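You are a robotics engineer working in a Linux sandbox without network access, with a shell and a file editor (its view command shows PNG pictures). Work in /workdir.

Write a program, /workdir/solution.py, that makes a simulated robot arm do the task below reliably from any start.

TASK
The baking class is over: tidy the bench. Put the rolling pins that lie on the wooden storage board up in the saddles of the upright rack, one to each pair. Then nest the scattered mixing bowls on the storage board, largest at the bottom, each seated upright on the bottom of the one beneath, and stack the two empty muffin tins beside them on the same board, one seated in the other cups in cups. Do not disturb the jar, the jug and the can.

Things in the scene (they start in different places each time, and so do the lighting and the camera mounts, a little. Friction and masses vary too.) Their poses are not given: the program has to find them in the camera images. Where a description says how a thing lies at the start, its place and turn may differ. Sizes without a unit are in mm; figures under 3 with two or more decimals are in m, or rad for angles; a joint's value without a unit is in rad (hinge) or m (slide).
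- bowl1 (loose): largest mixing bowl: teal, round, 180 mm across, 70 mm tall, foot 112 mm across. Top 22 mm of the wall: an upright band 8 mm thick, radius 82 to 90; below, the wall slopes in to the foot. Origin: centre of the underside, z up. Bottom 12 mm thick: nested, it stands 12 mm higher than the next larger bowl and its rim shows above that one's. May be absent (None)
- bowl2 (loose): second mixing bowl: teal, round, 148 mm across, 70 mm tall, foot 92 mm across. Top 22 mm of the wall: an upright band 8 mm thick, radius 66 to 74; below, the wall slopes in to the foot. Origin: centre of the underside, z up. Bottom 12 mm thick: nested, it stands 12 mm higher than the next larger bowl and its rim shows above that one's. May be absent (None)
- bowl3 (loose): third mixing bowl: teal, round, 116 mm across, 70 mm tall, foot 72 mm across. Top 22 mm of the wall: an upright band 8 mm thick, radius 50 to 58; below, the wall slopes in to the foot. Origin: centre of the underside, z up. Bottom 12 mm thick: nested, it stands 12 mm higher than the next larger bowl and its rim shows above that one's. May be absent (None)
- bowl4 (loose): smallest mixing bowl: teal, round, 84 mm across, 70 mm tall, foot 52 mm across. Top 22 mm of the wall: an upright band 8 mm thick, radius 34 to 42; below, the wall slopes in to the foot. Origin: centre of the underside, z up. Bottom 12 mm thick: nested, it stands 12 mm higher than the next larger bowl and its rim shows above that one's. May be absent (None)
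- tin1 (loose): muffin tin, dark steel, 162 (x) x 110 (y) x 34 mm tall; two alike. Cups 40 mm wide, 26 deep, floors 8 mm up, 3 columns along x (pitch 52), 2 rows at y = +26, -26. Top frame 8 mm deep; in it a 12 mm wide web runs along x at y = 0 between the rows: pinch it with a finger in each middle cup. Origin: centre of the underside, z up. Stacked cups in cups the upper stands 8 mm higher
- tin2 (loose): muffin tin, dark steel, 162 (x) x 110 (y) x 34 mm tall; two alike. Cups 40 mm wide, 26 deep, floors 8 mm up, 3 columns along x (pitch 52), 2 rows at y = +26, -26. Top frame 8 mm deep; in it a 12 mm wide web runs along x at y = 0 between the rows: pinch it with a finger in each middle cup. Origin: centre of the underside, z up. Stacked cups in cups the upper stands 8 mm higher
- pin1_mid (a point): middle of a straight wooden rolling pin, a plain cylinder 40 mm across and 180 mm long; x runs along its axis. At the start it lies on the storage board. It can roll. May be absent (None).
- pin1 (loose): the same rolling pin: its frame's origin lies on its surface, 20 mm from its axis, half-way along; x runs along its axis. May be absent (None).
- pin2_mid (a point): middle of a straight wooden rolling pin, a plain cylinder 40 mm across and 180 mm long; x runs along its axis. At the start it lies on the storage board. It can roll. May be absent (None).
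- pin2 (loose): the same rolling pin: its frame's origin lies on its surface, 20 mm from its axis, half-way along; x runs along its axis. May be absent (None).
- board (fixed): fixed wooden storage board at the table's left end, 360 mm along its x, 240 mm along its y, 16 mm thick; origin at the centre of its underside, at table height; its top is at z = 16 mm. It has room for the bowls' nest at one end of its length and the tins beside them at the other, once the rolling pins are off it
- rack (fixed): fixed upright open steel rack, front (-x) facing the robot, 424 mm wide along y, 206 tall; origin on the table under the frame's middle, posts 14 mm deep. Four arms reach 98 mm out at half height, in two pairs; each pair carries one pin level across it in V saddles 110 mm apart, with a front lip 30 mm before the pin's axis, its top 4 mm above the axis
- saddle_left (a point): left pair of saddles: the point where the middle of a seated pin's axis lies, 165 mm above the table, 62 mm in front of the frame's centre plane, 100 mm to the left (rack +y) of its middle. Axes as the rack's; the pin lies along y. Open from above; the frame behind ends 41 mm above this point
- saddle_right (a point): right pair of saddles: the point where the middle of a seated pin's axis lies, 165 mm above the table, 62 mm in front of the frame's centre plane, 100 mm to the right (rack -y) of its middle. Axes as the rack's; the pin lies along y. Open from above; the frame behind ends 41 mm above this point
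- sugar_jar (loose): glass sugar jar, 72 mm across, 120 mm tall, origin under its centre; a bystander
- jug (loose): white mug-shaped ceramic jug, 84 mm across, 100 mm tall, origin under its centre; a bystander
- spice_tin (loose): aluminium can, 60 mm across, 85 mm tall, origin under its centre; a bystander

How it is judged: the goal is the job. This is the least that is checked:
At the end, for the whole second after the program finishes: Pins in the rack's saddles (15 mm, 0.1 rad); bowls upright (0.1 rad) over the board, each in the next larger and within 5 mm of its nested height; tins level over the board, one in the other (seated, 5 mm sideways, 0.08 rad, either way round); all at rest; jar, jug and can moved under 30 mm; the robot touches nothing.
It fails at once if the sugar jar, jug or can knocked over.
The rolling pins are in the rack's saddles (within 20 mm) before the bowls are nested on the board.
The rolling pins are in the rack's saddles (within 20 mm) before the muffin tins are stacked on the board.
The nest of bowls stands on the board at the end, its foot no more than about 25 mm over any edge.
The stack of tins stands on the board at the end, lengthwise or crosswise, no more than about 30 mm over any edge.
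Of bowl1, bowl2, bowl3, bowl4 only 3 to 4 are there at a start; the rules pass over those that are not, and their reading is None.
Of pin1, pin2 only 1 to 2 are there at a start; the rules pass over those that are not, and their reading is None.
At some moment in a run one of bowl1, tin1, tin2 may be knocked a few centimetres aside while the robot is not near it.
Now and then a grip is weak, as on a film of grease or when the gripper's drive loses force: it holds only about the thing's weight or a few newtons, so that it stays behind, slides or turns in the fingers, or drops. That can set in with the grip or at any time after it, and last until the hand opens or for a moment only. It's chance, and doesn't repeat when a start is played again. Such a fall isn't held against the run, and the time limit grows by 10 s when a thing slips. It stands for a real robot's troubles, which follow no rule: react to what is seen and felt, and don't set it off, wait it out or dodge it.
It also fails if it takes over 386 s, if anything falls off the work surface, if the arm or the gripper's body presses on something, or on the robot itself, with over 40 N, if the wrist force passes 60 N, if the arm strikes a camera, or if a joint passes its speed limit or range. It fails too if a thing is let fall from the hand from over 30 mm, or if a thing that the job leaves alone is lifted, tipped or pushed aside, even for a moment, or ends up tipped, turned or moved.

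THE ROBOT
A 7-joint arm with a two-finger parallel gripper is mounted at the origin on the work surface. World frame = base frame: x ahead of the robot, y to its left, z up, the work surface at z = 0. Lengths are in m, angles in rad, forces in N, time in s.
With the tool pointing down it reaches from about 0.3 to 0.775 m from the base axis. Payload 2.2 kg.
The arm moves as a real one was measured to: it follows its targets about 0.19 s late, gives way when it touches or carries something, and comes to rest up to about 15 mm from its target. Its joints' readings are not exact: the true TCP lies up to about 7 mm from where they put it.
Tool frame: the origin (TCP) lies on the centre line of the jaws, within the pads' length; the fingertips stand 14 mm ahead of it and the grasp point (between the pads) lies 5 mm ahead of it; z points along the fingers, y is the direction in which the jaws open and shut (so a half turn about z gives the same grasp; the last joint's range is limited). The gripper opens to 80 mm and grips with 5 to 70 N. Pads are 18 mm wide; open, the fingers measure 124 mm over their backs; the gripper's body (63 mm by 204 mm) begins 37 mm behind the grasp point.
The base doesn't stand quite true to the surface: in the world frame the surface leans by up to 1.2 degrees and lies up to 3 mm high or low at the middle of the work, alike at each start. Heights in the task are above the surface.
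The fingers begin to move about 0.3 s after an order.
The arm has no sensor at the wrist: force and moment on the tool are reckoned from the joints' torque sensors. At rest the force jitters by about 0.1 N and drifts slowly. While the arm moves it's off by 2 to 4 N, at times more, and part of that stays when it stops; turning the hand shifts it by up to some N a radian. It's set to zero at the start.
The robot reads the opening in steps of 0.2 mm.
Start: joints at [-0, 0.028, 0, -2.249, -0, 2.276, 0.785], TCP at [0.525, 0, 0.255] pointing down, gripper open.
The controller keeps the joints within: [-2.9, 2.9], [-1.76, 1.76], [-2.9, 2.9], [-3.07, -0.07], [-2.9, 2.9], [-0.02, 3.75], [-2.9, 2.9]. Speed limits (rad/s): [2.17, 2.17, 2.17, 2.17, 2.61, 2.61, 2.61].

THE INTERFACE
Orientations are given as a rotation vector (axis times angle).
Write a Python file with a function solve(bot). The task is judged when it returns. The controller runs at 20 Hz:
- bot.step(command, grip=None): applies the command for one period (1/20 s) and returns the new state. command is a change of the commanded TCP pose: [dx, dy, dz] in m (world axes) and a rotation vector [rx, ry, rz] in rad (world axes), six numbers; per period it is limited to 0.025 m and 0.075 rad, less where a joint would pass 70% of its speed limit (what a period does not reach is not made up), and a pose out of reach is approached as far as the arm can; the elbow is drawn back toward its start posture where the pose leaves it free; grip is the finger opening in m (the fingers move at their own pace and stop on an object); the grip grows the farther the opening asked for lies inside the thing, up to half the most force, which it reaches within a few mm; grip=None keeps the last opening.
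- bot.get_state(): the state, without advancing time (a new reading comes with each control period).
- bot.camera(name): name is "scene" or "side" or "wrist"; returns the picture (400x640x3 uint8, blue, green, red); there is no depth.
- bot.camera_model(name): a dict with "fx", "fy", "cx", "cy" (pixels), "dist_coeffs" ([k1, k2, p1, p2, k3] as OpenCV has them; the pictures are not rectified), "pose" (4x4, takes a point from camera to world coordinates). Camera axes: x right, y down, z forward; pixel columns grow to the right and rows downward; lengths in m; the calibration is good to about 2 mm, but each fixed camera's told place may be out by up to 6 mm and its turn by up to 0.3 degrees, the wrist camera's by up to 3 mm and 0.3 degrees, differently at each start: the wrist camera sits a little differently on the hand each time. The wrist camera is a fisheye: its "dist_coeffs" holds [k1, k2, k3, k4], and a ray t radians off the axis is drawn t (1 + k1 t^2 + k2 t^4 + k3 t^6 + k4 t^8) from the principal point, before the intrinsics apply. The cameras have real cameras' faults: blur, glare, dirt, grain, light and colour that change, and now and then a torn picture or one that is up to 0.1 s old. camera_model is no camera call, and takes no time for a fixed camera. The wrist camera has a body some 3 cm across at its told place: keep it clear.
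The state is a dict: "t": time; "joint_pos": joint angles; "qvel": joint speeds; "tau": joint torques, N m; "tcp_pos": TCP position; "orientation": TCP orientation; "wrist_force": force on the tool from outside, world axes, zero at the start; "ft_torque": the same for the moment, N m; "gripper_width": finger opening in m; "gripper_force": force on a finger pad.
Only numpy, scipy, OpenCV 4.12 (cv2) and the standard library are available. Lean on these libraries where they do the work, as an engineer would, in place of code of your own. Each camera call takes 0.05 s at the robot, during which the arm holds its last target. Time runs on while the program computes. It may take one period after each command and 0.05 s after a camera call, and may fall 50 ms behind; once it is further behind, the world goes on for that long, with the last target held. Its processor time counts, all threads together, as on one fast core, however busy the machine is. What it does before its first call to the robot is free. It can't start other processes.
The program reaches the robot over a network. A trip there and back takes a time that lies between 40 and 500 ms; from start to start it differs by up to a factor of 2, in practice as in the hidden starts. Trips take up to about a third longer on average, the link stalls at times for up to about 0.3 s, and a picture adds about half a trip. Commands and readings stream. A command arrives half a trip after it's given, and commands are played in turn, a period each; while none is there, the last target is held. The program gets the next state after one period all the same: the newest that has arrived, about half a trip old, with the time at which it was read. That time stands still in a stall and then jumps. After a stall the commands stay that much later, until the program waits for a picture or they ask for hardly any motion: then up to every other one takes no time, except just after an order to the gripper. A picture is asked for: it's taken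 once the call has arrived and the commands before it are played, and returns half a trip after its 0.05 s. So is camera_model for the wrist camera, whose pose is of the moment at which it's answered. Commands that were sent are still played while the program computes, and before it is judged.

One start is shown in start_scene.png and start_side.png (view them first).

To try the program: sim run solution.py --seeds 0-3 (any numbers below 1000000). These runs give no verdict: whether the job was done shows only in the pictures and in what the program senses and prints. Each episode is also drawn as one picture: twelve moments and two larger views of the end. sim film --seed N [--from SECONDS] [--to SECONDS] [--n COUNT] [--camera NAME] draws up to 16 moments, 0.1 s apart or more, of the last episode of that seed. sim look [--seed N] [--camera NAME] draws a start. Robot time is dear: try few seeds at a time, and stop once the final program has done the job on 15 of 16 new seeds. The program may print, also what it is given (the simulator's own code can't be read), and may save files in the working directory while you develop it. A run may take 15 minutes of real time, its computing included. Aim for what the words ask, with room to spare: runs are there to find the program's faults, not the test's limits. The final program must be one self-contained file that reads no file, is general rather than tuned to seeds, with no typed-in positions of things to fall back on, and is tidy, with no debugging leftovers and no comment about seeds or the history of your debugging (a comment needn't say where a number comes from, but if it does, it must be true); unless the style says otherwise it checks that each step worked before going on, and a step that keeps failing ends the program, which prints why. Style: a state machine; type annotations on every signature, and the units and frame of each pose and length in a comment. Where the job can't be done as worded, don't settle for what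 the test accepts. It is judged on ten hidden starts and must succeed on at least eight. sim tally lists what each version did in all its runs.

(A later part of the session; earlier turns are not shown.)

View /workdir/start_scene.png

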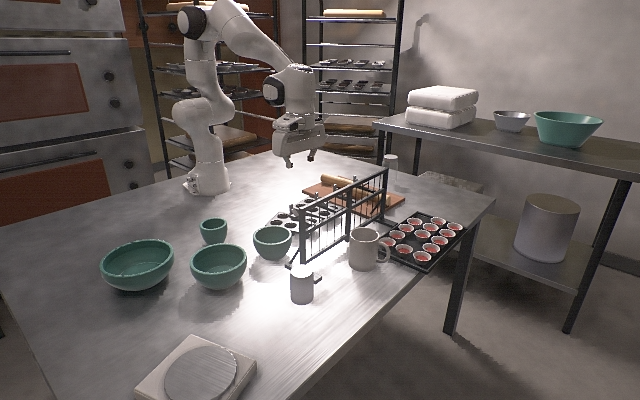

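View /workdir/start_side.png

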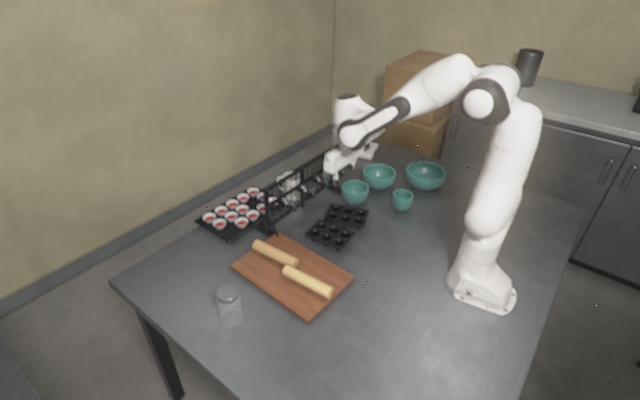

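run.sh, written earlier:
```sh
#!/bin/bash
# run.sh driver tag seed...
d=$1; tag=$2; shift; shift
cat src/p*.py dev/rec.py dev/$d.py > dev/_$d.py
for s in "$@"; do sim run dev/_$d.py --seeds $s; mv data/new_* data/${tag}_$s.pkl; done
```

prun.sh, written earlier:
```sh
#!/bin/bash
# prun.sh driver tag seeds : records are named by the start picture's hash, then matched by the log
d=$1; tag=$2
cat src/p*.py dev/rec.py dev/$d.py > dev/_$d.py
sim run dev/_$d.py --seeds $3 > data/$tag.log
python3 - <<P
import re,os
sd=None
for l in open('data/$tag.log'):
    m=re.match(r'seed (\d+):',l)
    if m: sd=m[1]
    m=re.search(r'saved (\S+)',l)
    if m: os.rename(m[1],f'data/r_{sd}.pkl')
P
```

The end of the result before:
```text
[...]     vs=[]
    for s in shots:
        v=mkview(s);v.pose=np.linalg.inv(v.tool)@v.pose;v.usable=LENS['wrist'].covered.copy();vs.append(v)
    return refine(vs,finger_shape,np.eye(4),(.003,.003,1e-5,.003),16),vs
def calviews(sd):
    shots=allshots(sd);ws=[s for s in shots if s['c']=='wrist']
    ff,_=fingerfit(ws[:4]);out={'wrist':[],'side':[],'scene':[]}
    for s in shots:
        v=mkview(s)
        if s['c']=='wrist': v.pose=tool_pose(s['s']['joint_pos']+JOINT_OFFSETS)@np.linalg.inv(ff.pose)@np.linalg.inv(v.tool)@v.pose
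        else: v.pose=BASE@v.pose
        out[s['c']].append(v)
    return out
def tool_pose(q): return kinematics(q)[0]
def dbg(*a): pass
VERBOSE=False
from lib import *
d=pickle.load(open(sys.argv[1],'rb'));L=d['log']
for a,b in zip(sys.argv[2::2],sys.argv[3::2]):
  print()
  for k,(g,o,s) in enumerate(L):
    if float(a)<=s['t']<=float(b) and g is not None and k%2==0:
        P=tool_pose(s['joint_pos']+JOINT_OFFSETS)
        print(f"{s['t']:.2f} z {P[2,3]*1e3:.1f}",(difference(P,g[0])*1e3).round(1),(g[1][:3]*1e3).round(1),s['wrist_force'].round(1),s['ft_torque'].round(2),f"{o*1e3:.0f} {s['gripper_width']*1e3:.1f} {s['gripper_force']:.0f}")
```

```bash
cd /workdir && mkdir -p data/looks && for s in $(seq 8 79); do f=$(sim look --seed $s --camera wrist | sed 's/picture: //'); mv $f data/looks/w_$s.png; done; python3 -c "
import cv2,numpy as np
for p in range(2):
  ims=[]
  for s in range(8+36*p,44+36*p):
    i=cv2.resize(cv2.imread(f'data/looks/w_{s}.png'),(320,200),interpolation=cv2.INTER_AREA);i=(255*(i/np.percentile(i,97)).clip(0,1)**0.7).astype('uint8');cv2.putText(i,str(s),(5,20),0,0.6,(0,255,255),2);ims.append(i)
  cv2.imwrite(f'm{p}.png',np.vstack([np.hstack(ims[r*6:r*6+6]) for r in range(6)]))"
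```

View /workdir/m0.png

View /workdir/m1.png

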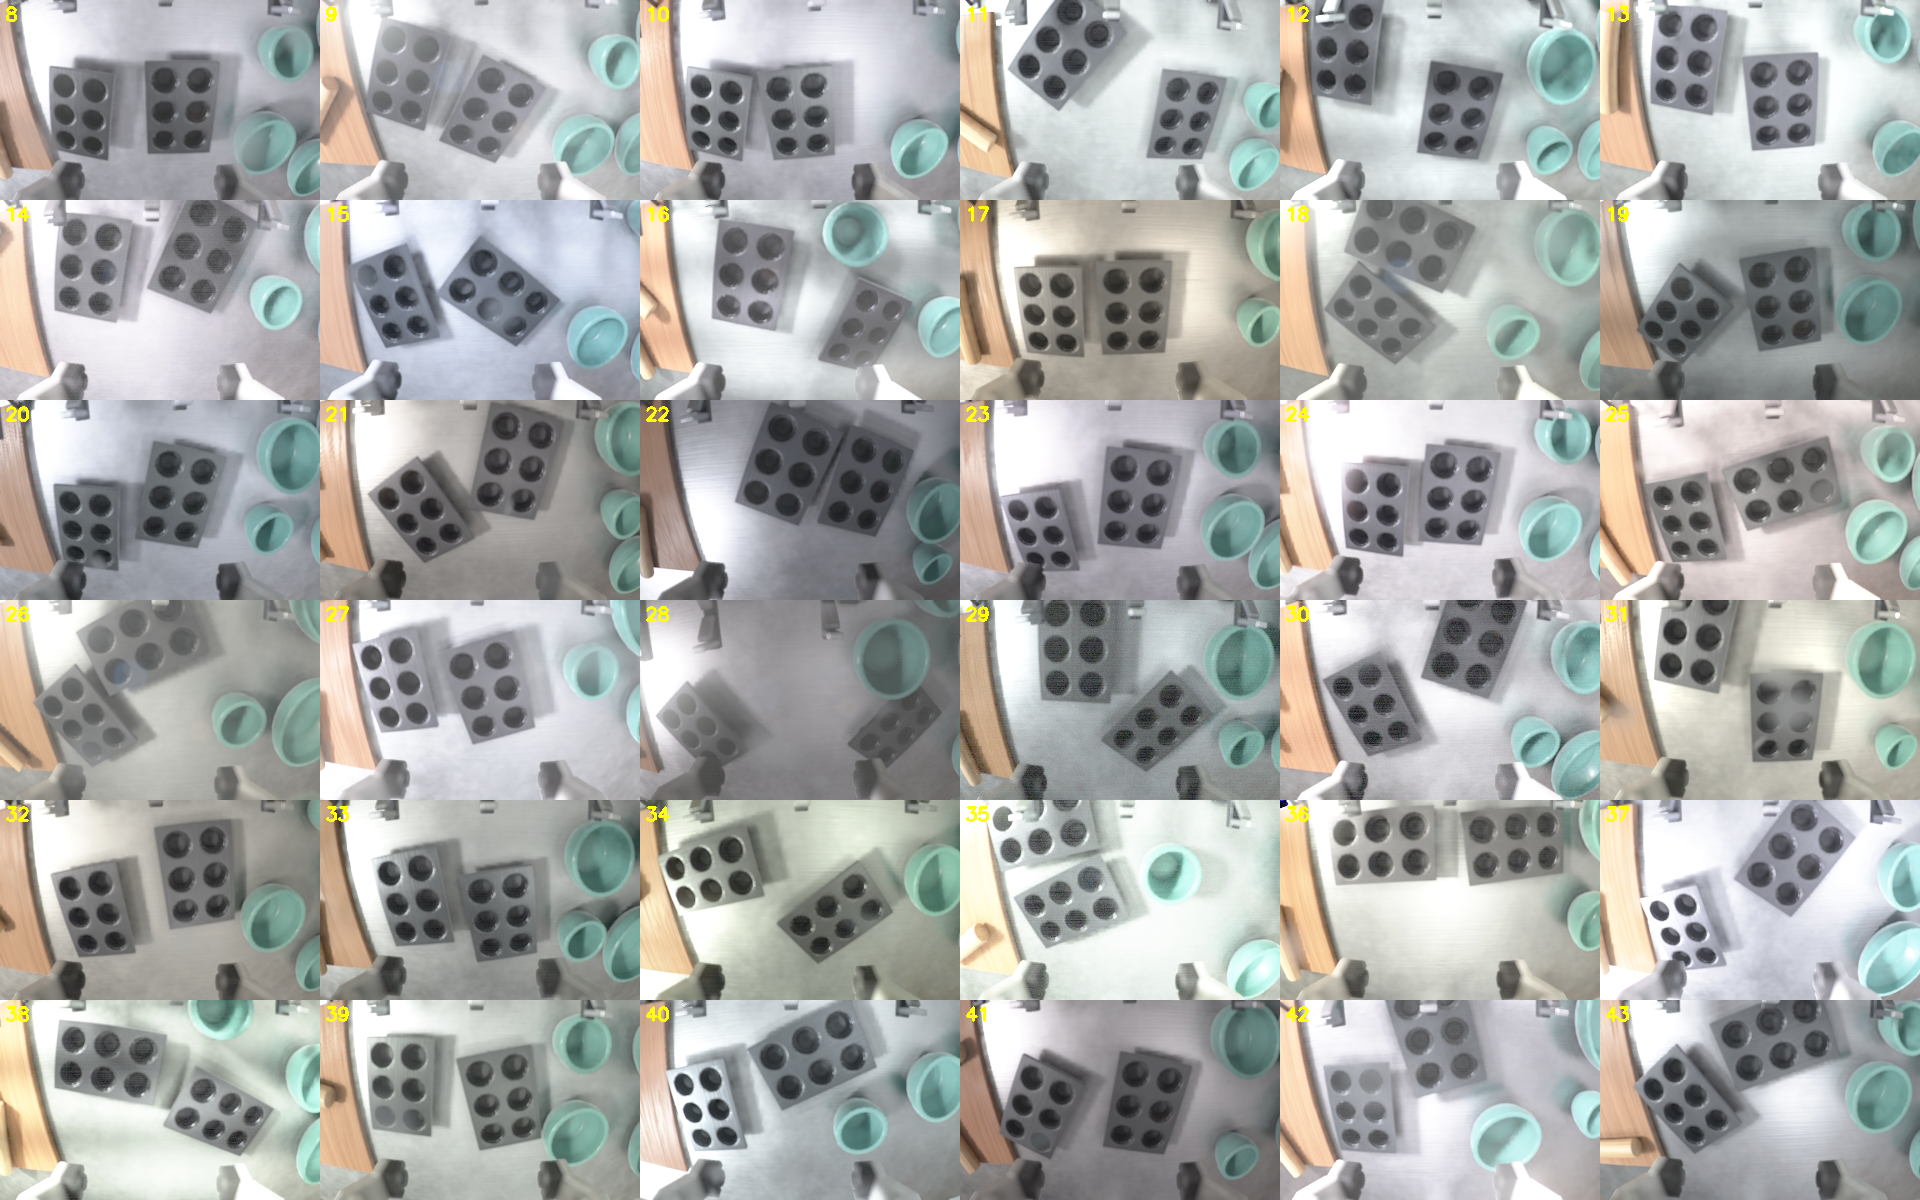

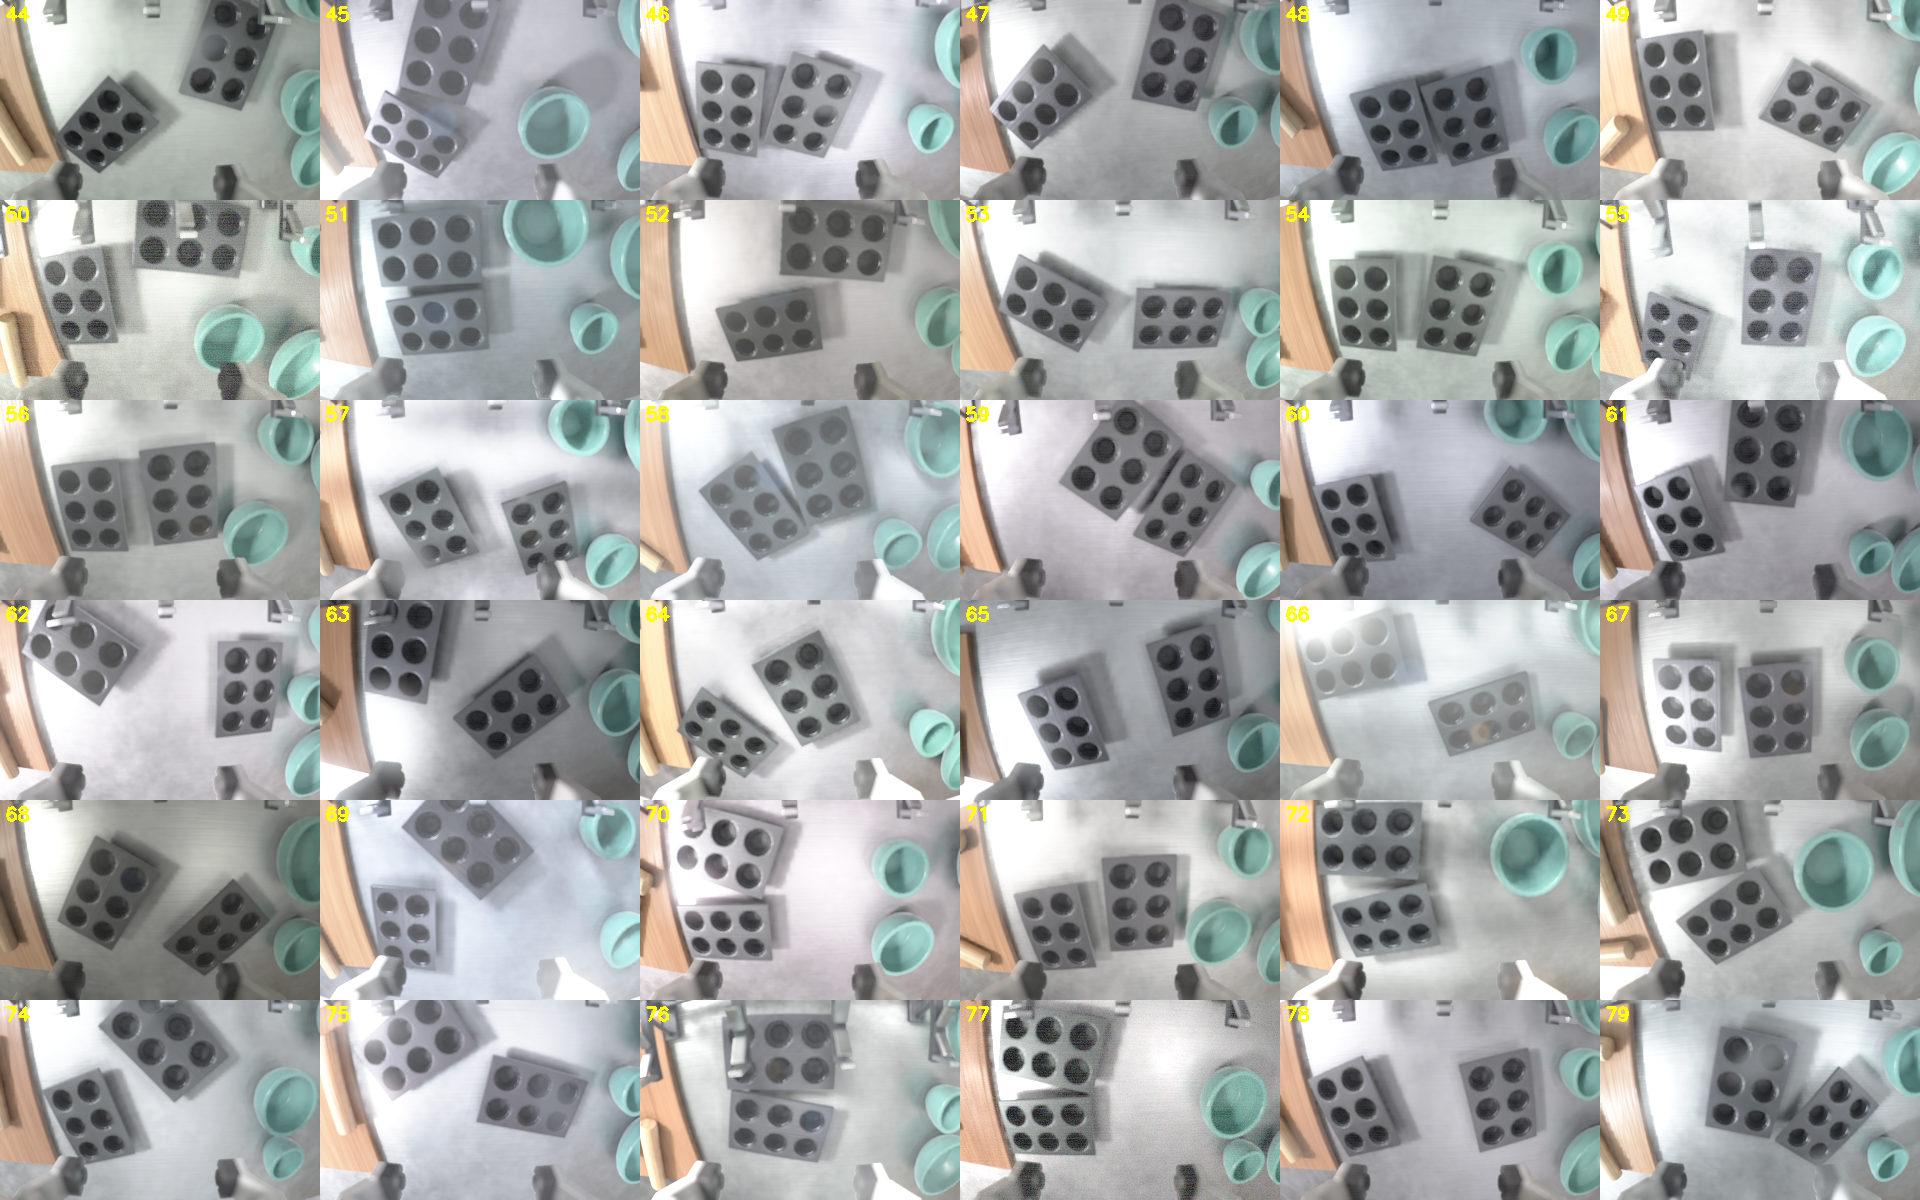

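```bash
cd /workdir && export OMP_NUM_THREADS=1 OPENBLAS_NUM_THREADS=1; grep -n "FRICTION =" src/p3_arm.py; cat > dev/sv1.py <<'E'
VERBOSE=False
def _stop(self):
    s=self.scene;print('rack',(s.rack[:2,3]*1e3).round(),round(yaw_of(s.rack),3),'board',(s.board[:2,3]*1e3).round(),round(yaw_of(s.board),3))
    NOTES.append(dict(t=0,tag='scene',things=[(t.name,t.kind.name,t.pose,t.radius) for t in s.things],byst=[b.pose for b in s.bystanders]))
    return State.DONE
Tidier.choose=_stop
E
sim run --help | head -20; dev/prun.sh sv1 s1 13,16,24,28,35,38,45,50,55,57,60,62,66,76; grep -v "saved\|peaks\|printed\|drawn" data/s1.log
```

```text
20:FRICTION = np.array([0.09, 0.6, 0.09, 0.62, 0.3, 0.52, 0.1])
usage: sim run [-h] [--seeds SEEDS] [--film] program

positional arguments:
  program

options:
  -h, --help     show this help message and exit
  --seeds SEEDS
  --film
seed 13: stopped at 15.21 s: the program stopped with an error, or used up its computing time (15.21 s, 1.87 s of it while the program computed)
    Traceback (most recent call last):
      File "/workdir/dev/_sv1.py", line 1537, in solve
        Tidier(bot).run()
        ~~~~~~~~~~~~~~~^^
      File "/workdir/dev/_sv1.py", line 1222, in run
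        state = steps[state]()
      File "/workdir/dev/_sv1.py", line 1349, in survey
        dbg(self, "fingers", None, fingers, None)
        ^^^
    NameError: name 'dbg' is not defined
seed 16: stopped at 14.81 s: the program stopped with an error, or used up its computing time (14.81 s, 0.69 s of it while the program computed)
    Traceback (most recent call last):
      File "/workdir/dev/_sv1.py", line 1537, in solve
        Tidier(bot).run()
        ~~~~~~~~~~~~~~~^^
      File "/workdir/dev/_sv1.py", line 1222, in run
        state = steps[state]()
      File "/workdir/dev/_sv1.py", line 1349, in survey
        dbg(self, "fingers", None, fingers, None)
        ^^^
    NameError: name 'dbg' is not defined
seed 24: stopped at 15.02 s: the program stopped with an error, or used up its computing time (15.02 s, 1.7 s of it while the program computed)
    Traceback (most recent call last):
      File "/workdir/dev/_sv1.py", line 1537, in solve
        Tidier(bot).run()
        ~~~~~~~~~~~~~~~^^
      File "/workdir/dev/_sv1.py", line 1222, in run
        state = steps[state]()
      File "/workdir/dev/_sv1.py", line 1349, in survey
        dbg(self, "fingers", None, fingers, None)
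        ^^^
    NameError: name 'dbg' is not defined
seed 28: stopped at 15.69 s: the program stopped with an error, or used up its computing time (15.69 s, 1.55 s of it while the program computed)
    Traceback (most recent call last):
      File "/workdir/dev/_sv1.py", line 1537, in solve
        Tidier(bot).run()
        ~~~~~~~~~~~~~~~^^
      File "/workdir/dev/_sv1.py", line 1222, in run
        state = steps[state]()
      File "/workdir/dev/_sv1.py", line 1349, in survey
        dbg(self, "fingers", None, fingers, None)
        ^^^
    NameError: name 'dbg' is not defined
seed 35: stopped at 15.59 s: the program stopped with an error, or used up its computing time (15.59 s, 1.15 s of it while the program computed)
    Traceback (most recent call last):
      File "/workdir/dev/_sv1.py", line 1537, in solve
        Tidier(bot).run()
        ~~~~~~~~~~~~~~~^^
      File "/workdir/dev/_sv1.py", line 1222, in run
        state = steps[state]()
      File "/workdir/dev/_sv1.py", line 1349, in survey
        dbg(self, "fingers", None, fingers, None)
        ^^^
    NameError: name 'dbg' is not defined
seed 38: stopped at 16.42 s: the program stopped with an error, or used up its computing time (16.42 s, 1.07 s of it while the program computed)
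    Traceback (most recent call last):
      File "/workdir/dev/_sv1.py", line 1537, in solve
        Tidier(bot).run()
        ~~~~~~~~~~~~~~~^^
      File "/workdir/dev/_sv1.py", line 1222, in run
        state = steps[state]()
      File "/workdir/dev/_sv1.py", line 1349, in survey
        dbg(self, "fingers", None, fingers, None)
        ^^^
    NameError: name 'dbg' is not defined
seed 45: stopped at 13.69 s: the program stopped with an error, or used up its computing time (13.69 s, 0.39 s of it while the program computed)
    Traceback (most recent call last):
      File "/workdir/dev/_sv1.py", line 1537, in solve
        Tidier(bot).run()
        ~~~~~~~~~~~~~~~^^
      File "/workdir/dev/_sv1.py", line 1222, in run
        state = steps[state]()
      File "/workdir/dev/_sv1.py", line 1349, in survey
        dbg(self, "fingers", None, fingers, None)
        ^^^
    NameError: name 'dbg' is not defined
seed 50: stopped at 14.81 s: the program stopped with an error, or used up its computing time (14.81 s, 1.27 s of it while the program computed)
    Traceback (most recent call last):
      File "/workdir/dev/_sv1.py", line 1537, in solve
        Tidier(bot).run()
        ~~~~~~~~~~~~~~~^^
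      File "/workdir/dev/_sv1.py", line 1222, in run
        state = steps[state]()
      File "/workdir/dev/_sv1.py", line 1349, in survey
        dbg(self, "fingers", None, fingers, None)
        ^^^
    NameError: name 'dbg' is not defined
seed 55: stopped at 14.21 s: the program stopped with an error, or used up its computing time (14.21 s)
    Traceback (most recent call last):
      File "/workdir/dev/_sv1.py", line 1537, in solve
        Tidier(bot).run()
        ~~~~~~~~~~~~~~~^^
      File "/workdir/dev/_sv1.py", line 1222, in run
        state = steps[state]()
      File "/workdir/dev/_sv1.py", line 1349, in survey
        dbg(self, "fingers", None, fingers, None)
        ^^^
    NameError: name 'dbg' is not defined
seed 57: stopped at 14.66 s: the program stopped with an error, or used up its computing time (14.66 s)
    Traceback (most recent call last):
      File "/workdir/dev/_sv1.py", line 1537, in solve
        Tidier(bot).run()
        ~~~~~~~~~~~~~~~^^
      File "/workdir/dev/_sv1.py", line 1222, in run
        state = steps[state]()
      File "/workdir/dev/_sv1.py", line 1349, in survey
        dbg(self, "fingers", None, fingers, None)
        ^^^
    NameError: name 'dbg' is not defined
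seed 60: stopped at 13.73 s: the program stopped with an error, or used up its computing time (13.73 s)
    Traceback (most recent call last):
      File "/workdir/dev/_sv1.py", line 1537, in solve
        Tidier(bot).run()
        ~~~~~~~~~~~~~~~^^
      File "/workdir/dev/_sv1.py", line 1222, in run
        state = steps[state]()
      File "/workdir/dev/_sv1.py", line 1349, in survey
        dbg(self, "fingers", None, fingers, None)
        ^^^
    NameError: name 'dbg' is not defined
seed 62: stopped at 14.19 s: the program stopped with an error, or used up its computing time (14.19 s, 0.28 s of it while the program computed)
    Traceback (most recent call last):
      File "/workdir/dev/_sv1.py", line 1537, in solve
        Tidier(bot).run()
        ~~~~~~~~~~~~~~~^^
      File "/workdir/dev/_sv1.py", line 1222, in run
        state = steps[state]()
      File "/workdir/dev/_sv1.py", line 1349, in survey
        dbg(self, "fingers", None, fingers, None)
        ^^^
    NameError: name 'dbg' is not defined
seed 66: stopped at 14.23 s: the program stopped with an error, or used up its computing time (14.23 s)
    Traceback (most recent call last):
      File "/workdir/dev/_sv1.py", line 1537, in solve
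        Tidier(bot).run()
        ~~~~~~~~~~~~~~~^^
      File "/workdir/dev/_sv1.py", line 1222, in run
        state = steps[state]()
      File "/workdir/dev/_sv1.py", line 1349, in survey
        dbg(self, "fingers", None, fingers, None)
        ^^^
    NameError: name 'dbg' is not defined
seed 76: stopped at 14.32 s: the program stopped with an error, or used up its computing time (14.32 s)
    Traceback (most recent call last):
      File "/workdir/dev/_sv1.py", line 1537, in solve
        Tidier(bot).run()
        ~~~~~~~~~~~~~~~^^
      File "/workdir/dev/_sv1.py", line 1222, in run
        state = steps[state]()
      File "/workdir/dev/_sv1.py", line 1349, in survey
        dbg(self, "fingers", None, fingers, None)
        ^^^
    NameError: name 'dbg' is not defined
14 run
```

```bash
cd /workdir && export OMP_NUM_THREADS=1 OPENBLAS_NUM_THREADS=1; cat dev/full.py dev/sv1.py > /tmp/x && mv /tmp/x dev/sv1.py
cat > dev/undef.py <<'E'
import sys,symtable,builtins
src=open(sys.argv[1]).read();top=symtable.symtable(src,'x','exec')
known={s.get_name() for s in top.get_symbols() if s.is_assigned() or s.is_imported() or s.is_namespace()}|set(dir(builtins))
bad=set();used=set()
def walk(t):
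    for s in t.get_symbols():
        if s.is_referenced() and (s.is_global() or t is top):
            used.add(s.get_name())
            if s.get_name() not in known: bad.add(s.get_name())
    for c in t.get_children(): walk(c)
walk(top)
if len(sys.argv)>2: print('unused',known-used-set(dir(builtins)))
if bad: print('UNDEFINED',bad);sys.exit(1)
E
sed -i 's|^sim run|python3 dev/undef.py dev/_$d.py \|\| exit 1\nsim run|' dev/prun.sh
dev/prun.sh sv1 s1 16,28,35,38,50,57,60,62,66,76; grep -v "saved\|peaks\|printed\|drawn" data/s1.log
```

```text
UNDEFINED {'self'}
seed 13: stopped at 15.21 s: the program stopped with an error, or used up its computing time (15.21 s, 1.87 s of it while the program computed)
    Traceback (most recent call last):
      File "/workdir/dev/_sv1.py", line 1537, in solve
        Tidier(bot).run()
        ~~~~~~~~~~~~~~~^^
      File "/workdir/dev/_sv1.py", line 1222, in run
        state = steps[state]()
      File "/workdir/dev/_sv1.py", line 1349, in survey
        dbg(self, "fingers", None, fingers, None)
        ^^^
    NameError: name 'dbg' is not defined
seed 16: stopped at 14.81 s: the program stopped with an error, or used up its computing time (14.81 s, 0.69 s of it while the program computed)
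    Traceback (most recent call last):
      File "/workdir/dev/_sv1.py", line 1537, in solve
        Tidier(bot).run()
        ~~~~~~~~~~~~~~~^^
      File "/workdir/dev/_sv1.py", line 1222, in run
        state = steps[state]()
      File "/workdir/dev/_sv1.py", line 1349, in survey
        dbg(self, "fingers", None, fingers, None)
        ^^^
    NameError: name 'dbg' is not defined
seed 24: stopped at 15.02 s: the program stopped with an error, or used up its computing time (15.02 s, 1.7 s of it while the program computed)
    Traceback (most recent call last):
      File "/workdir/dev/_sv1.py", line 1537, in solve
        Tidier(bot).run()
        ~~~~~~~~~~~~~~~^^
      File "/workdir/dev/_sv1.py", line 1222, in run
        state = steps[state]()
      File "/workdir/dev/_sv1.py", line 1349, in survey
        dbg(self, "fingers", None, fingers, None)
        ^^^
    NameError: name 'dbg' is not defined
seed 28: stopped at 15.69 s: the program stopped with an error, or used up its computing time (15.69 s, 1.55 s of it while the program computed)
    Traceback (most recent call last):
      File "/workdir/dev/_sv1.py", line 1537, in solve
        Tidier(bot).run()
        ~~~~~~~~~~~~~~~^^
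      File "/workdir/dev/_sv1.py", line 1222, in run
        state = steps[state]()
      File "/workdir/dev/_sv1.py", line 1349, in survey
        dbg(self, "fingers", None, fingers, None)
        ^^^
    NameError: name 'dbg' is not defined
seed 35: stopped at 15.59 s: the program stopped with an error, or used up its computing time (15.59 s, 1.15 s of it while the program computed)
    Traceback (most recent call last):
      File "/workdir/dev/_sv1.py", line 1537, in solve
        Tidier(bot).run()
        ~~~~~~~~~~~~~~~^^
      File "/workdir/dev/_sv1.py", line 1222, in run
        state = steps[state]()
      File "/workdir/dev/_sv1.py", line 1349, in survey
        dbg(self, "fingers", None, fingers, None)
        ^^^
    NameError: name 'dbg' is not defined
seed 38: stopped at 16.42 s: the program stopped with an error, or used up its computing time (16.42 s, 1.07 s of it while the program computed)
    Traceback (most recent call last):
      File "/workdir/dev/_sv1.py", line 1537, in solve
        Tidier(bot).run()
        ~~~~~~~~~~~~~~~^^
      File "/workdir/dev/_sv1.py", line 1222, in run
        state = steps[state]()
      File "/workdir/dev/_sv1.py", line 1349, in survey
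        dbg(self, "fingers", None, fingers, None)
        ^^^
    NameError: name 'dbg' is not defined
seed 45: stopped at 13.69 s: the program stopped with an error, or used up its computing time (13.69 s, 0.39 s of it while the program computed)
    Traceback (most recent call last):
      File "/workdir/dev/_sv1.py", line 1537, in solve
        Tidier(bot).run()
        ~~~~~~~~~~~~~~~^^
      File "/workdir/dev/_sv1.py", line 1222, in run
        state = steps[state]()
      File "/workdir/dev/_sv1.py", line 1349, in survey
        dbg(self, "fingers", None, fingers, None)
        ^^^
    NameError: name 'dbg' is not defined
seed 50: stopped at 14.81 s: the program stopped with an error, or used up its computing time (14.81 s, 1.27 s of it while the program computed)
    Traceback (most recent call last):
      File "/workdir/dev/_sv1.py", line 1537, in solve
        Tidier(bot).run()
        ~~~~~~~~~~~~~~~^^
      File "/workdir/dev/_sv1.py", line 1222, in run
        state = steps[state]()
      File "/workdir/dev/_sv1.py", line 1349, in survey
        dbg(self, "fingers", None, fingers, None)
        ^^^
    NameError: name 'dbg' is not defined
seed 55: stopped at 14.21 s: the program stopped with an error, or used up its computing time (14.21 s)
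    Traceback (most recent call last):
      File "/workdir/dev/_sv1.py", line 1537, in solve
        Tidier(bot).run()
        ~~~~~~~~~~~~~~~^^
      File "/workdir/dev/_sv1.py", line 1222, in run
        state = steps[state]()
      File "/workdir/dev/_sv1.py", line 1349, in survey
        dbg(self, "fingers", None, fingers, None)
        ^^^
    NameError: name 'dbg' is not defined
seed 57: stopped at 14.66 s: the program stopped with an error, or used up its computing time (14.66 s)
    Traceback (most recent call last):
      File "/workdir/dev/_sv1.py", line 1537, in solve
        Tidier(bot).run()
        ~~~~~~~~~~~~~~~^^
      File "/workdir/dev/_sv1.py", line 1222, in run
        state = steps[state]()
      File "/workdir/dev/_sv1.py", line 1349, in survey
        dbg(self, "fingers", None, fingers, None)
        ^^^
    NameError: name 'dbg' is not defined
seed 60: stopped at 13.73 s: the program stopped with an error, or used up its computing time (13.73 s)
    Traceback (most recent call last):
      File "/workdir/dev/_sv1.py", line 1537, in solve
        Tidier(bot).run()
        ~~~~~~~~~~~~~~~^^
      File "/workdir/dev/_sv1.py", line 1222, in run
        state = steps[state]()
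      File "/workdir/dev/_sv1.py", line 1349, in survey
        dbg(self, "fingers", None, fingers, None)
        ^^^
    NameError: name 'dbg' is not defined
seed 62: stopped at 14.19 s: the program stopped with an error, or used up its computing time (14.19 s, 0.28 s of it while the program computed)
    Traceback (most recent call last):
      File "/workdir/dev/_sv1.py", line 1537, in solve
        Tidier(bot).run()
        ~~~~~~~~~~~~~~~^^
      File "/workdir/dev/_sv1.py", line 1222, in run
        state = steps[state]()
      File "/workdir/dev/_sv1.py", line 1349, in survey
        dbg(self, "fingers", None, fingers, None)
        ^^^
    NameError: name 'dbg' is not defined
seed 66: stopped at 14.23 s: the program stopped with an error, or used up its computing time (14.23 s)
    Traceback (most recent call last):
      File "/workdir/dev/_sv1.py", line 1537, in solve
        Tidier(bot).run()
        ~~~~~~~~~~~~~~~^^
      File "/workdir/dev/_sv1.py", line 1222, in run
        state = steps[state]()
      File "/workdir/dev/_sv1.py", line 1349, in survey
        dbg(self, "fingers", None, fingers, None)
        ^^^
    NameError: name 'dbg' is not defined
seed 76: stopped at 14.32 s: the program stopped with an error, or used up its computing time (14.32 s)
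    Traceback (most recent call last):
      File "/workdir/dev/_sv1.py", line 1537, in solve
        Tidier(bot).run()
        ~~~~~~~~~~~~~~~^^
      File "/workdir/dev/_sv1.py", line 1222, in run
        state = steps[state]()
      File "/workdir/dev/_sv1.py", line 1349, in survey
        dbg(self, "fingers", None, fingers, None)
        ^^^
    NameError: name 'dbg' is not defined
14 run
```

```bash
cd /workdir && export OMP_NUM_THREADS=1 OPENBLAS_NUM_THREADS=1; sed -i "s/^walk(top)/walk(top);bad.discard('self')/" dev/undef.py; rm data/s1.log
dev/prun.sh sv1 s1 16,28,35,38,50,57,60,62,66,76; grep -v "saved\|peaks\|printed\|drawn" data/s1.log | cut -c1-140
```

```text
seed 16: ran (23.12 s, 7.68 s of it while the program computed)
       14.6 fingers  (-0.3,-0.8,-2.2) yaw 0.002 tilt 0.000 q 0.67 s 6.00
       14.6 found pin (388.0,367.4,35.9) yaw 0.117 tilt 0.000 q 0.88 s 2.00
       14.6 found pin (530.9,337.8,35.6) yaw 0.737 tilt 0.000 q 0.67 s 2.00
       14.6 found tin (419.9,-112.4,-0.2) yaw 2.768 tilt 0.001 q 0.84 s 1.54
       14.6 found tin (518.9,76.0,-0.1) yaw 2.920 tilt 0.000 q 0.81 s 2.00
       14.6 found 180 mm (463.7,-512.8,-0.2) yaw -0.000 tilt 0.001 q 0.90 s 1.70
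       14.6 found 116 mm (428.6,-274.3,-0.5) yaw 0.000 tilt 0.000 q 0.87 s 2.00
       14.6 found 148 mm (633.2,-346.6,-0.1) yaw -0.000 tilt 0.000 q 0.86 s 1.34
       14.6 found 84 mm  (583.8,-75.0,-0.0) yaw 0.000 tilt 0.000 q 0.76 s 2.00
       14.6 byst  [490.1 569.8 39.5]
     14.6 s  found pins: 2, bowls: 4, tins: 2
    rack [710.  31.] 0.035 board [486. 347.] -0.034
     14.6 s  the bench is tidy
seed 28: ran (22.86 s, 7.35 s of it while the program computed)
       14.7 fingers  (1.5,-1.4,1.6) yaw 0.002 tilt 0.000 q 0.64 s 6.00
       14.7 found pin (562.8,432.6,36.2) yaw 2.923 tilt 0.000 q 0.92 s 2.00
       14.7 found pin (402.0,456.1,36.2) yaw 0.502 tilt 0.000 q 0.80 s 2.00
       14.7 found tin (417.8,184.3,-0.3) yaw 0.614 tilt 0.001 q 0.82 s 1.80
       14.7 found tin (418.9,-178.4,0.2) yaw 2.460 tilt 0.001 q 0.75 s 1.37
       14.7 found 148 mm (345.8,-421.5,-0.1) yaw 0.000 tilt 0.000 q 0.84 s 1.17
       14.7 found 116 mm (549.8,-133.5,0.1) yaw 0.000 tilt 0.000 q 0.81 s 2.00
       14.7 found 84 mm  (662.0,-213.4,-0.0) yaw 0.000 tilt 0.000 q 0.80 s 1.01
       14.7 found 180 mm (577.8,-369.8,0.1) yaw 0.000 tilt 0.000 q 0.80 s 1.65
       14.7 byst  [538.1 648.7 49.6]
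       14.7 byst  [688.4 -129.2 35.5]
       14.7 byst  [823.8 -276.2 34.0]
     14.7 s  found pins: 2, bowls: 4, tins: 2
    rack [676. 132.] 0.046 board [469. 456.] -0.108
     14.7 s  the bench is tidy
seed 35: ran (21.71 s, 6.09 s of it while the program computed)
       14.9 fingers  (-1.6,0.6,1.9) yaw 0.001 tilt 0.000 q 0.69 s 6.00
       14.9 found pin (373.4,345.4,35.9) yaw 2.103 tilt 0.000 q 0.87 s 2.00
       14.9 found tin (602.6,121.6,0.0) yaw 1.740 tilt 0.000 q 0.80 s 1.76
       14.9 found tin (471.3,82.8,-0.3) yaw 1.967 tilt 0.000 q 0.80 s 2.00
       14.9 found 180 mm (516.5,-392.2,-0.4) yaw 0.000 tilt 0.000 q 0.89 s 1.98
       14.9 found 148 mm (311.6,-298.7,-0.1) yaw -0.000 tilt 0.000 q 0.85 s 1.25
       14.9 found 84 mm  (527.8,-68.0,-0.0) yaw -0.000 tilt 0.000 q 0.77 s 2.00
       14.9 byst  [526.3 541.3 52.2]
       14.9 byst  [689.2 -242.5 37.3]
     14.9 s  found pins: 1, bowls: 3, tins: 2
    rack [706.  37.] -0.033 board [476. 340.] 0.001
     14.9 s  the bench is tidy
seed 38: ran (22.17 s, 5.65 s of it while the program computed)
       15.2 fingers  (-0.3,0.1,-1.5) yaw 0.002 tilt 0.000 q 0.67 s 6.00
       15.2 found pin (397.1,342.8,36.2) yaw 2.861 tilt 0.000 q 0.91 s 2.00
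       15.2 found pin (576.7,356.3,36.0) yaw 0.059 tilt 0.000 q 0.87 s 2.00
       15.2 found tin (448.9,-100.7,0.0) yaw 1.105 tilt 0.000 q 0.87 s 1.67
       15.2 found tin (542.7,79.0,-0.1) yaw 1.360 tilt 0.000 q 0.75 s 2.00
       15.2 found 180 mm (360.2,-378.0,-0.4) yaw 0.000 tilt 0.000 q 0.91 s 1.28
       15.2 found 148 mm (545.0,-439.9,-0.3) yaw -0.000 tilt 0.000 q 0.87 s 1.99
       15.2 found 116 mm (525.8,-268.3,-0.4) yaw 0.000 tilt 0.000 q 0.82 s 2.00
       15.2 found 84 mm  (619.7,-79.8,-0.1) yaw 0.000 tilt 0.000 q 0.64 s 1.42
       15.2 byst  [508.9 559.6 52.7]
     15.2 s  found pins: 2, bowls: 4, tins: 2
    rack [715.  31.] -0.001 board [484. 343.] 0.031
     15.2 s  the bench is tidy
seed 50: ran (25.21 s, 10.44 s of it while the program computed)
       13.4 fingers  (0.8,1.6,-0.2) yaw 0.002 tilt 0.000 q 0.72 s 6.00
       13.4 found pin (550.5,343.1,36.2) yaw 2.919 tilt 0.000 q 0.90 s 2.00
       13.4 found pin (363.5,313.3,36.2) yaw 2.931 tilt 0.000 q 0.88 s 2.00
       13.4 found tin (479.4,136.7,-0.2) yaw 0.073 tilt 0.000 q 0.82 s 2.00
       13.4 found tin (577.3,-45.1,0.0) yaw 1.465 tilt 0.000 q 0.79 s 1.90
       13.4 found 116 mm (415.8,-109.7,-0.2) yaw -0.000 tilt 0.000 q 0.86 s 1.38
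       13.4 found 148 mm (522.3,-462.3,-0.2) yaw 0.000 tilt 0.000 q 0.85 s 2.00
       13.4 found 84 mm  (571.0,-260.3,-0.2) yaw 0.000 tilt 0.000 q 0.80 s 2.00
       13.4 found 180 mm (321.1,-313.7,-0.3) yaw 0.000 tilt 0.000 q 0.77 s 1.33
       13.4 byst  [549.5 570.0 60.0]
       13.4 byst  [570.3 -355.8 41.8]
       13.4 byst  [557.0 -170.1 37.3]
       13.4 byst  [549.4 -168.6 36.8]
       13.4 byst  [258.3 485.5 34.5]
       13.4 byst  [437.0 -237.6 33.8]
     13.4 s  found pins: 2, bowls: 4, tins: 2
    rack [683.  28.] 0.025 board [458. 338.] 0.088
     13.4 s  the bench is tidy
seed 57: ran (21.25 s, 5.29 s of it while the program computed)
       14.6 fingers  (2.8,-0.6,-2.2) yaw 0.002 tilt 0.000 q 0.67 s 6.00
       14.6 found pin (397.8,350.6,36.2) yaw 3.099 tilt 0.000 q 0.85 s 2.00
       14.6 found tin (412.7,-111.2,-0.2) yaw 0.342 tilt 0.000 q 0.91 s 1.44
       14.6 found tin (435.7,82.9,-0.1) yaw 0.379 tilt 0.000 q 0.78 s 2.00
       14.6 found 84 mm  (596.9,-138.5,-0.0) yaw 0.000 tilt 0.000 q 0.87 s 1.75
       14.6 found 148 mm (415.0,-517.7,-0.1) yaw -0.000 tilt 0.001 q 0.85 s 1.50
       14.6 found 180 mm (607.7,-324.4,-0.3) yaw -0.000 tilt 0.000 q 0.85 s 1.50
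       14.6 found 116 mm (343.1,-268.1,-0.1) yaw -0.000 tilt 0.000 q 0.84 s 1.43
       14.6 byst  [526.5 561.5 54.9]
       14.6 byst  [753.9 -376.7 33.2]
     14.6 s  found pins: 1, bowls: 4, tins: 2
    rack [707.  33.] 0.024 board [490. 350.] -0.038
     14.6 s  the bench is tidy
seed 60: ran (27.25 s, 12.22 s of it while the program computed)
       13.7 fingers  (2.9,1.3,0.8) yaw 0.004 tilt 0.000 q 0.66 s 6.00
       13.7 found pin (402.2,350.0,35.7) yaw 2.842 tilt 0.000 q 0.80 s 2.00
       13.7 found tin (433.8,150.3,-0.2) yaw 0.142 tilt 0.001 q 0.87 s 2.00
       13.7 found tin (441.0,-144.7,0.3) yaw 0.987 tilt 0.001 q 0.83 s 1.48
       13.7 found 180 mm (639.6,-275.5,-0.0) yaw 0.000 tilt 0.000 q 0.90 s 1.31
       13.7 found 148 mm (320.7,-367.1,-0.1) yaw -0.000 tilt 0.000 q 0.89 s 1.27
       13.7 found 84 mm  (611.0,-101.2,-0.2) yaw -0.000 tilt 0.001 q 0.79 s 1.31
       13.7 byst  [857.8 -371.3 66.6]
       13.7 byst  [484.1 566.6 55.0]
       13.7 byst  [772.0 -385.1 35.0]
     13.7 s  found pins: 1, bowls: 3, tins: 2
    rack [705.  48.] 0.002 board [493. 362.] 0.046
     13.7 s  the bench is tidy
seed 62: ran (20.1 s, 4.67 s of it while the program computed)
       14.1 fingers  (-1.2,-0.7,-0.5) yaw 0.004 tilt 0.000 q 0.68 s 6.00
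       14.1 found pin (570.8,357.1,36.3) yaw 0.232 tilt 0.000 q 0.91 s 2.00
       14.1 found pin (390.5,350.8,36.4) yaw 0.039 tilt 0.000 q 0.84 s 2.00
       14.1 found tin (493.8,-145.9,0.2) yaw 0.054 tilt 0.000 q 0.87 s 1.76
       14.1 found tin (566.0,124.5,-0.2) yaw 0.916 tilt 0.000 q 0.76 s 1.95
       14.1 found 84 mm  (487.8,-269.8,0.2) yaw 0.000 tilt 0.000 q 0.92 s 2.00
       14.1 found 148 mm (497.6,-460.3,0.5) yaw 0.000 tilt 0.000 q 0.84 s 1.80
       14.1 found 180 mm (323.7,-361.1,-0.2) yaw 0.000 tilt 0.000 q 0.83 s 1.21
       14.1 found 116 mm (613.7,-312.1,-0.1) yaw 0.000 tilt 0.000 q 0.83 s 1.45
       14.1 byst  [529.4 595.0 55.0]
     14.1 s  found pins: 2, bowls: 4, tins: 2
    rack [703.  41.] 0.023 board [485. 363.] -0.008
     14.1 s  the bench is tidy
seed 66: ran (27.89 s, 12.36 s of it while the program computed)
       14.2 fingers  (0.8,-2.7,0.8) yaw 0.001 tilt 0.000 q 0.67 s 6.00
       14.2 found pin (587.3,376.2,36.0) yaw 3.032 tilt 0.000 q 0.75 s 2.00
       14.2 found tin (447.3,-77.1,0.4) yaw 1.882 tilt 0.001 q 0.83 s 1.71
       14.2 found tin (552.6,136.9,0.0) yaw 1.751 tilt 0.000 q 0.77 s 2.00
       14.2 found 148 mm (341.3,-426.3,-0.1) yaw 0.000 tilt 0.000 q 0.92 s 1.15
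       14.2 found 116 mm (622.2,-262.8,0.1) yaw -0.000 tilt 0.000 q 0.87 s 1.40
       14.2 found 84 mm  (407.2,-256.8,-0.1) yaw 0.000 tilt 0.000 q 0.85 s 2.00
       14.2 byst  [511.6 586.2 54.6]
     14.2 s  found pins: 1, bowls: 3, tins: 2
    rack [716.  40.] -0.001 board [492. 363.] 0.051
     14.2 s  the bench is tidy
seed 76: ran (22.05 s, 6.42 s of it while the program computed)
       14.2 fingers  (0.3,-1.9,-1.3) yaw 0.002 tilt 0.000 q 0.70 s 6.00
       14.2 found pin (451.2,407.5,36.2) yaw 0.241 tilt 0.000 q 0.93 s 2.00
       14.2 found pin (353.8,323.5,36.0) yaw 2.869 tilt 0.000 q 0.90 s 2.00
       14.2 found tin (554.0,27.3,-0.0) yaw 1.545 tilt 0.000 q 0.86 s 1.74
       14.2 found tin (428.7,35.8,0.5) yaw 1.359 tilt 0.001 q 0.81 s 2.00
       14.2 found 148 mm (325.0,-313.9,-0.1) yaw -0.000 tilt 0.000 q 0.90 s 1.31
       14.2 found 180 mm (617.7,-328.5,-0.5) yaw -0.000 tilt 0.000 q 0.88 s 1.47
       14.2 found 84 mm  (464.8,-271.5,-0.4) yaw -0.000 tilt 0.000 q 0.79 s 2.00
       14.2 byst  [543.2 579.5 49.8]
     14.2 s  found pins: 2, bowls: 3, tins: 2
    rack [657.  11.] 0.048 board [448. 339.] 0.055
     14.2 s  the bench is tidy
10 run
```

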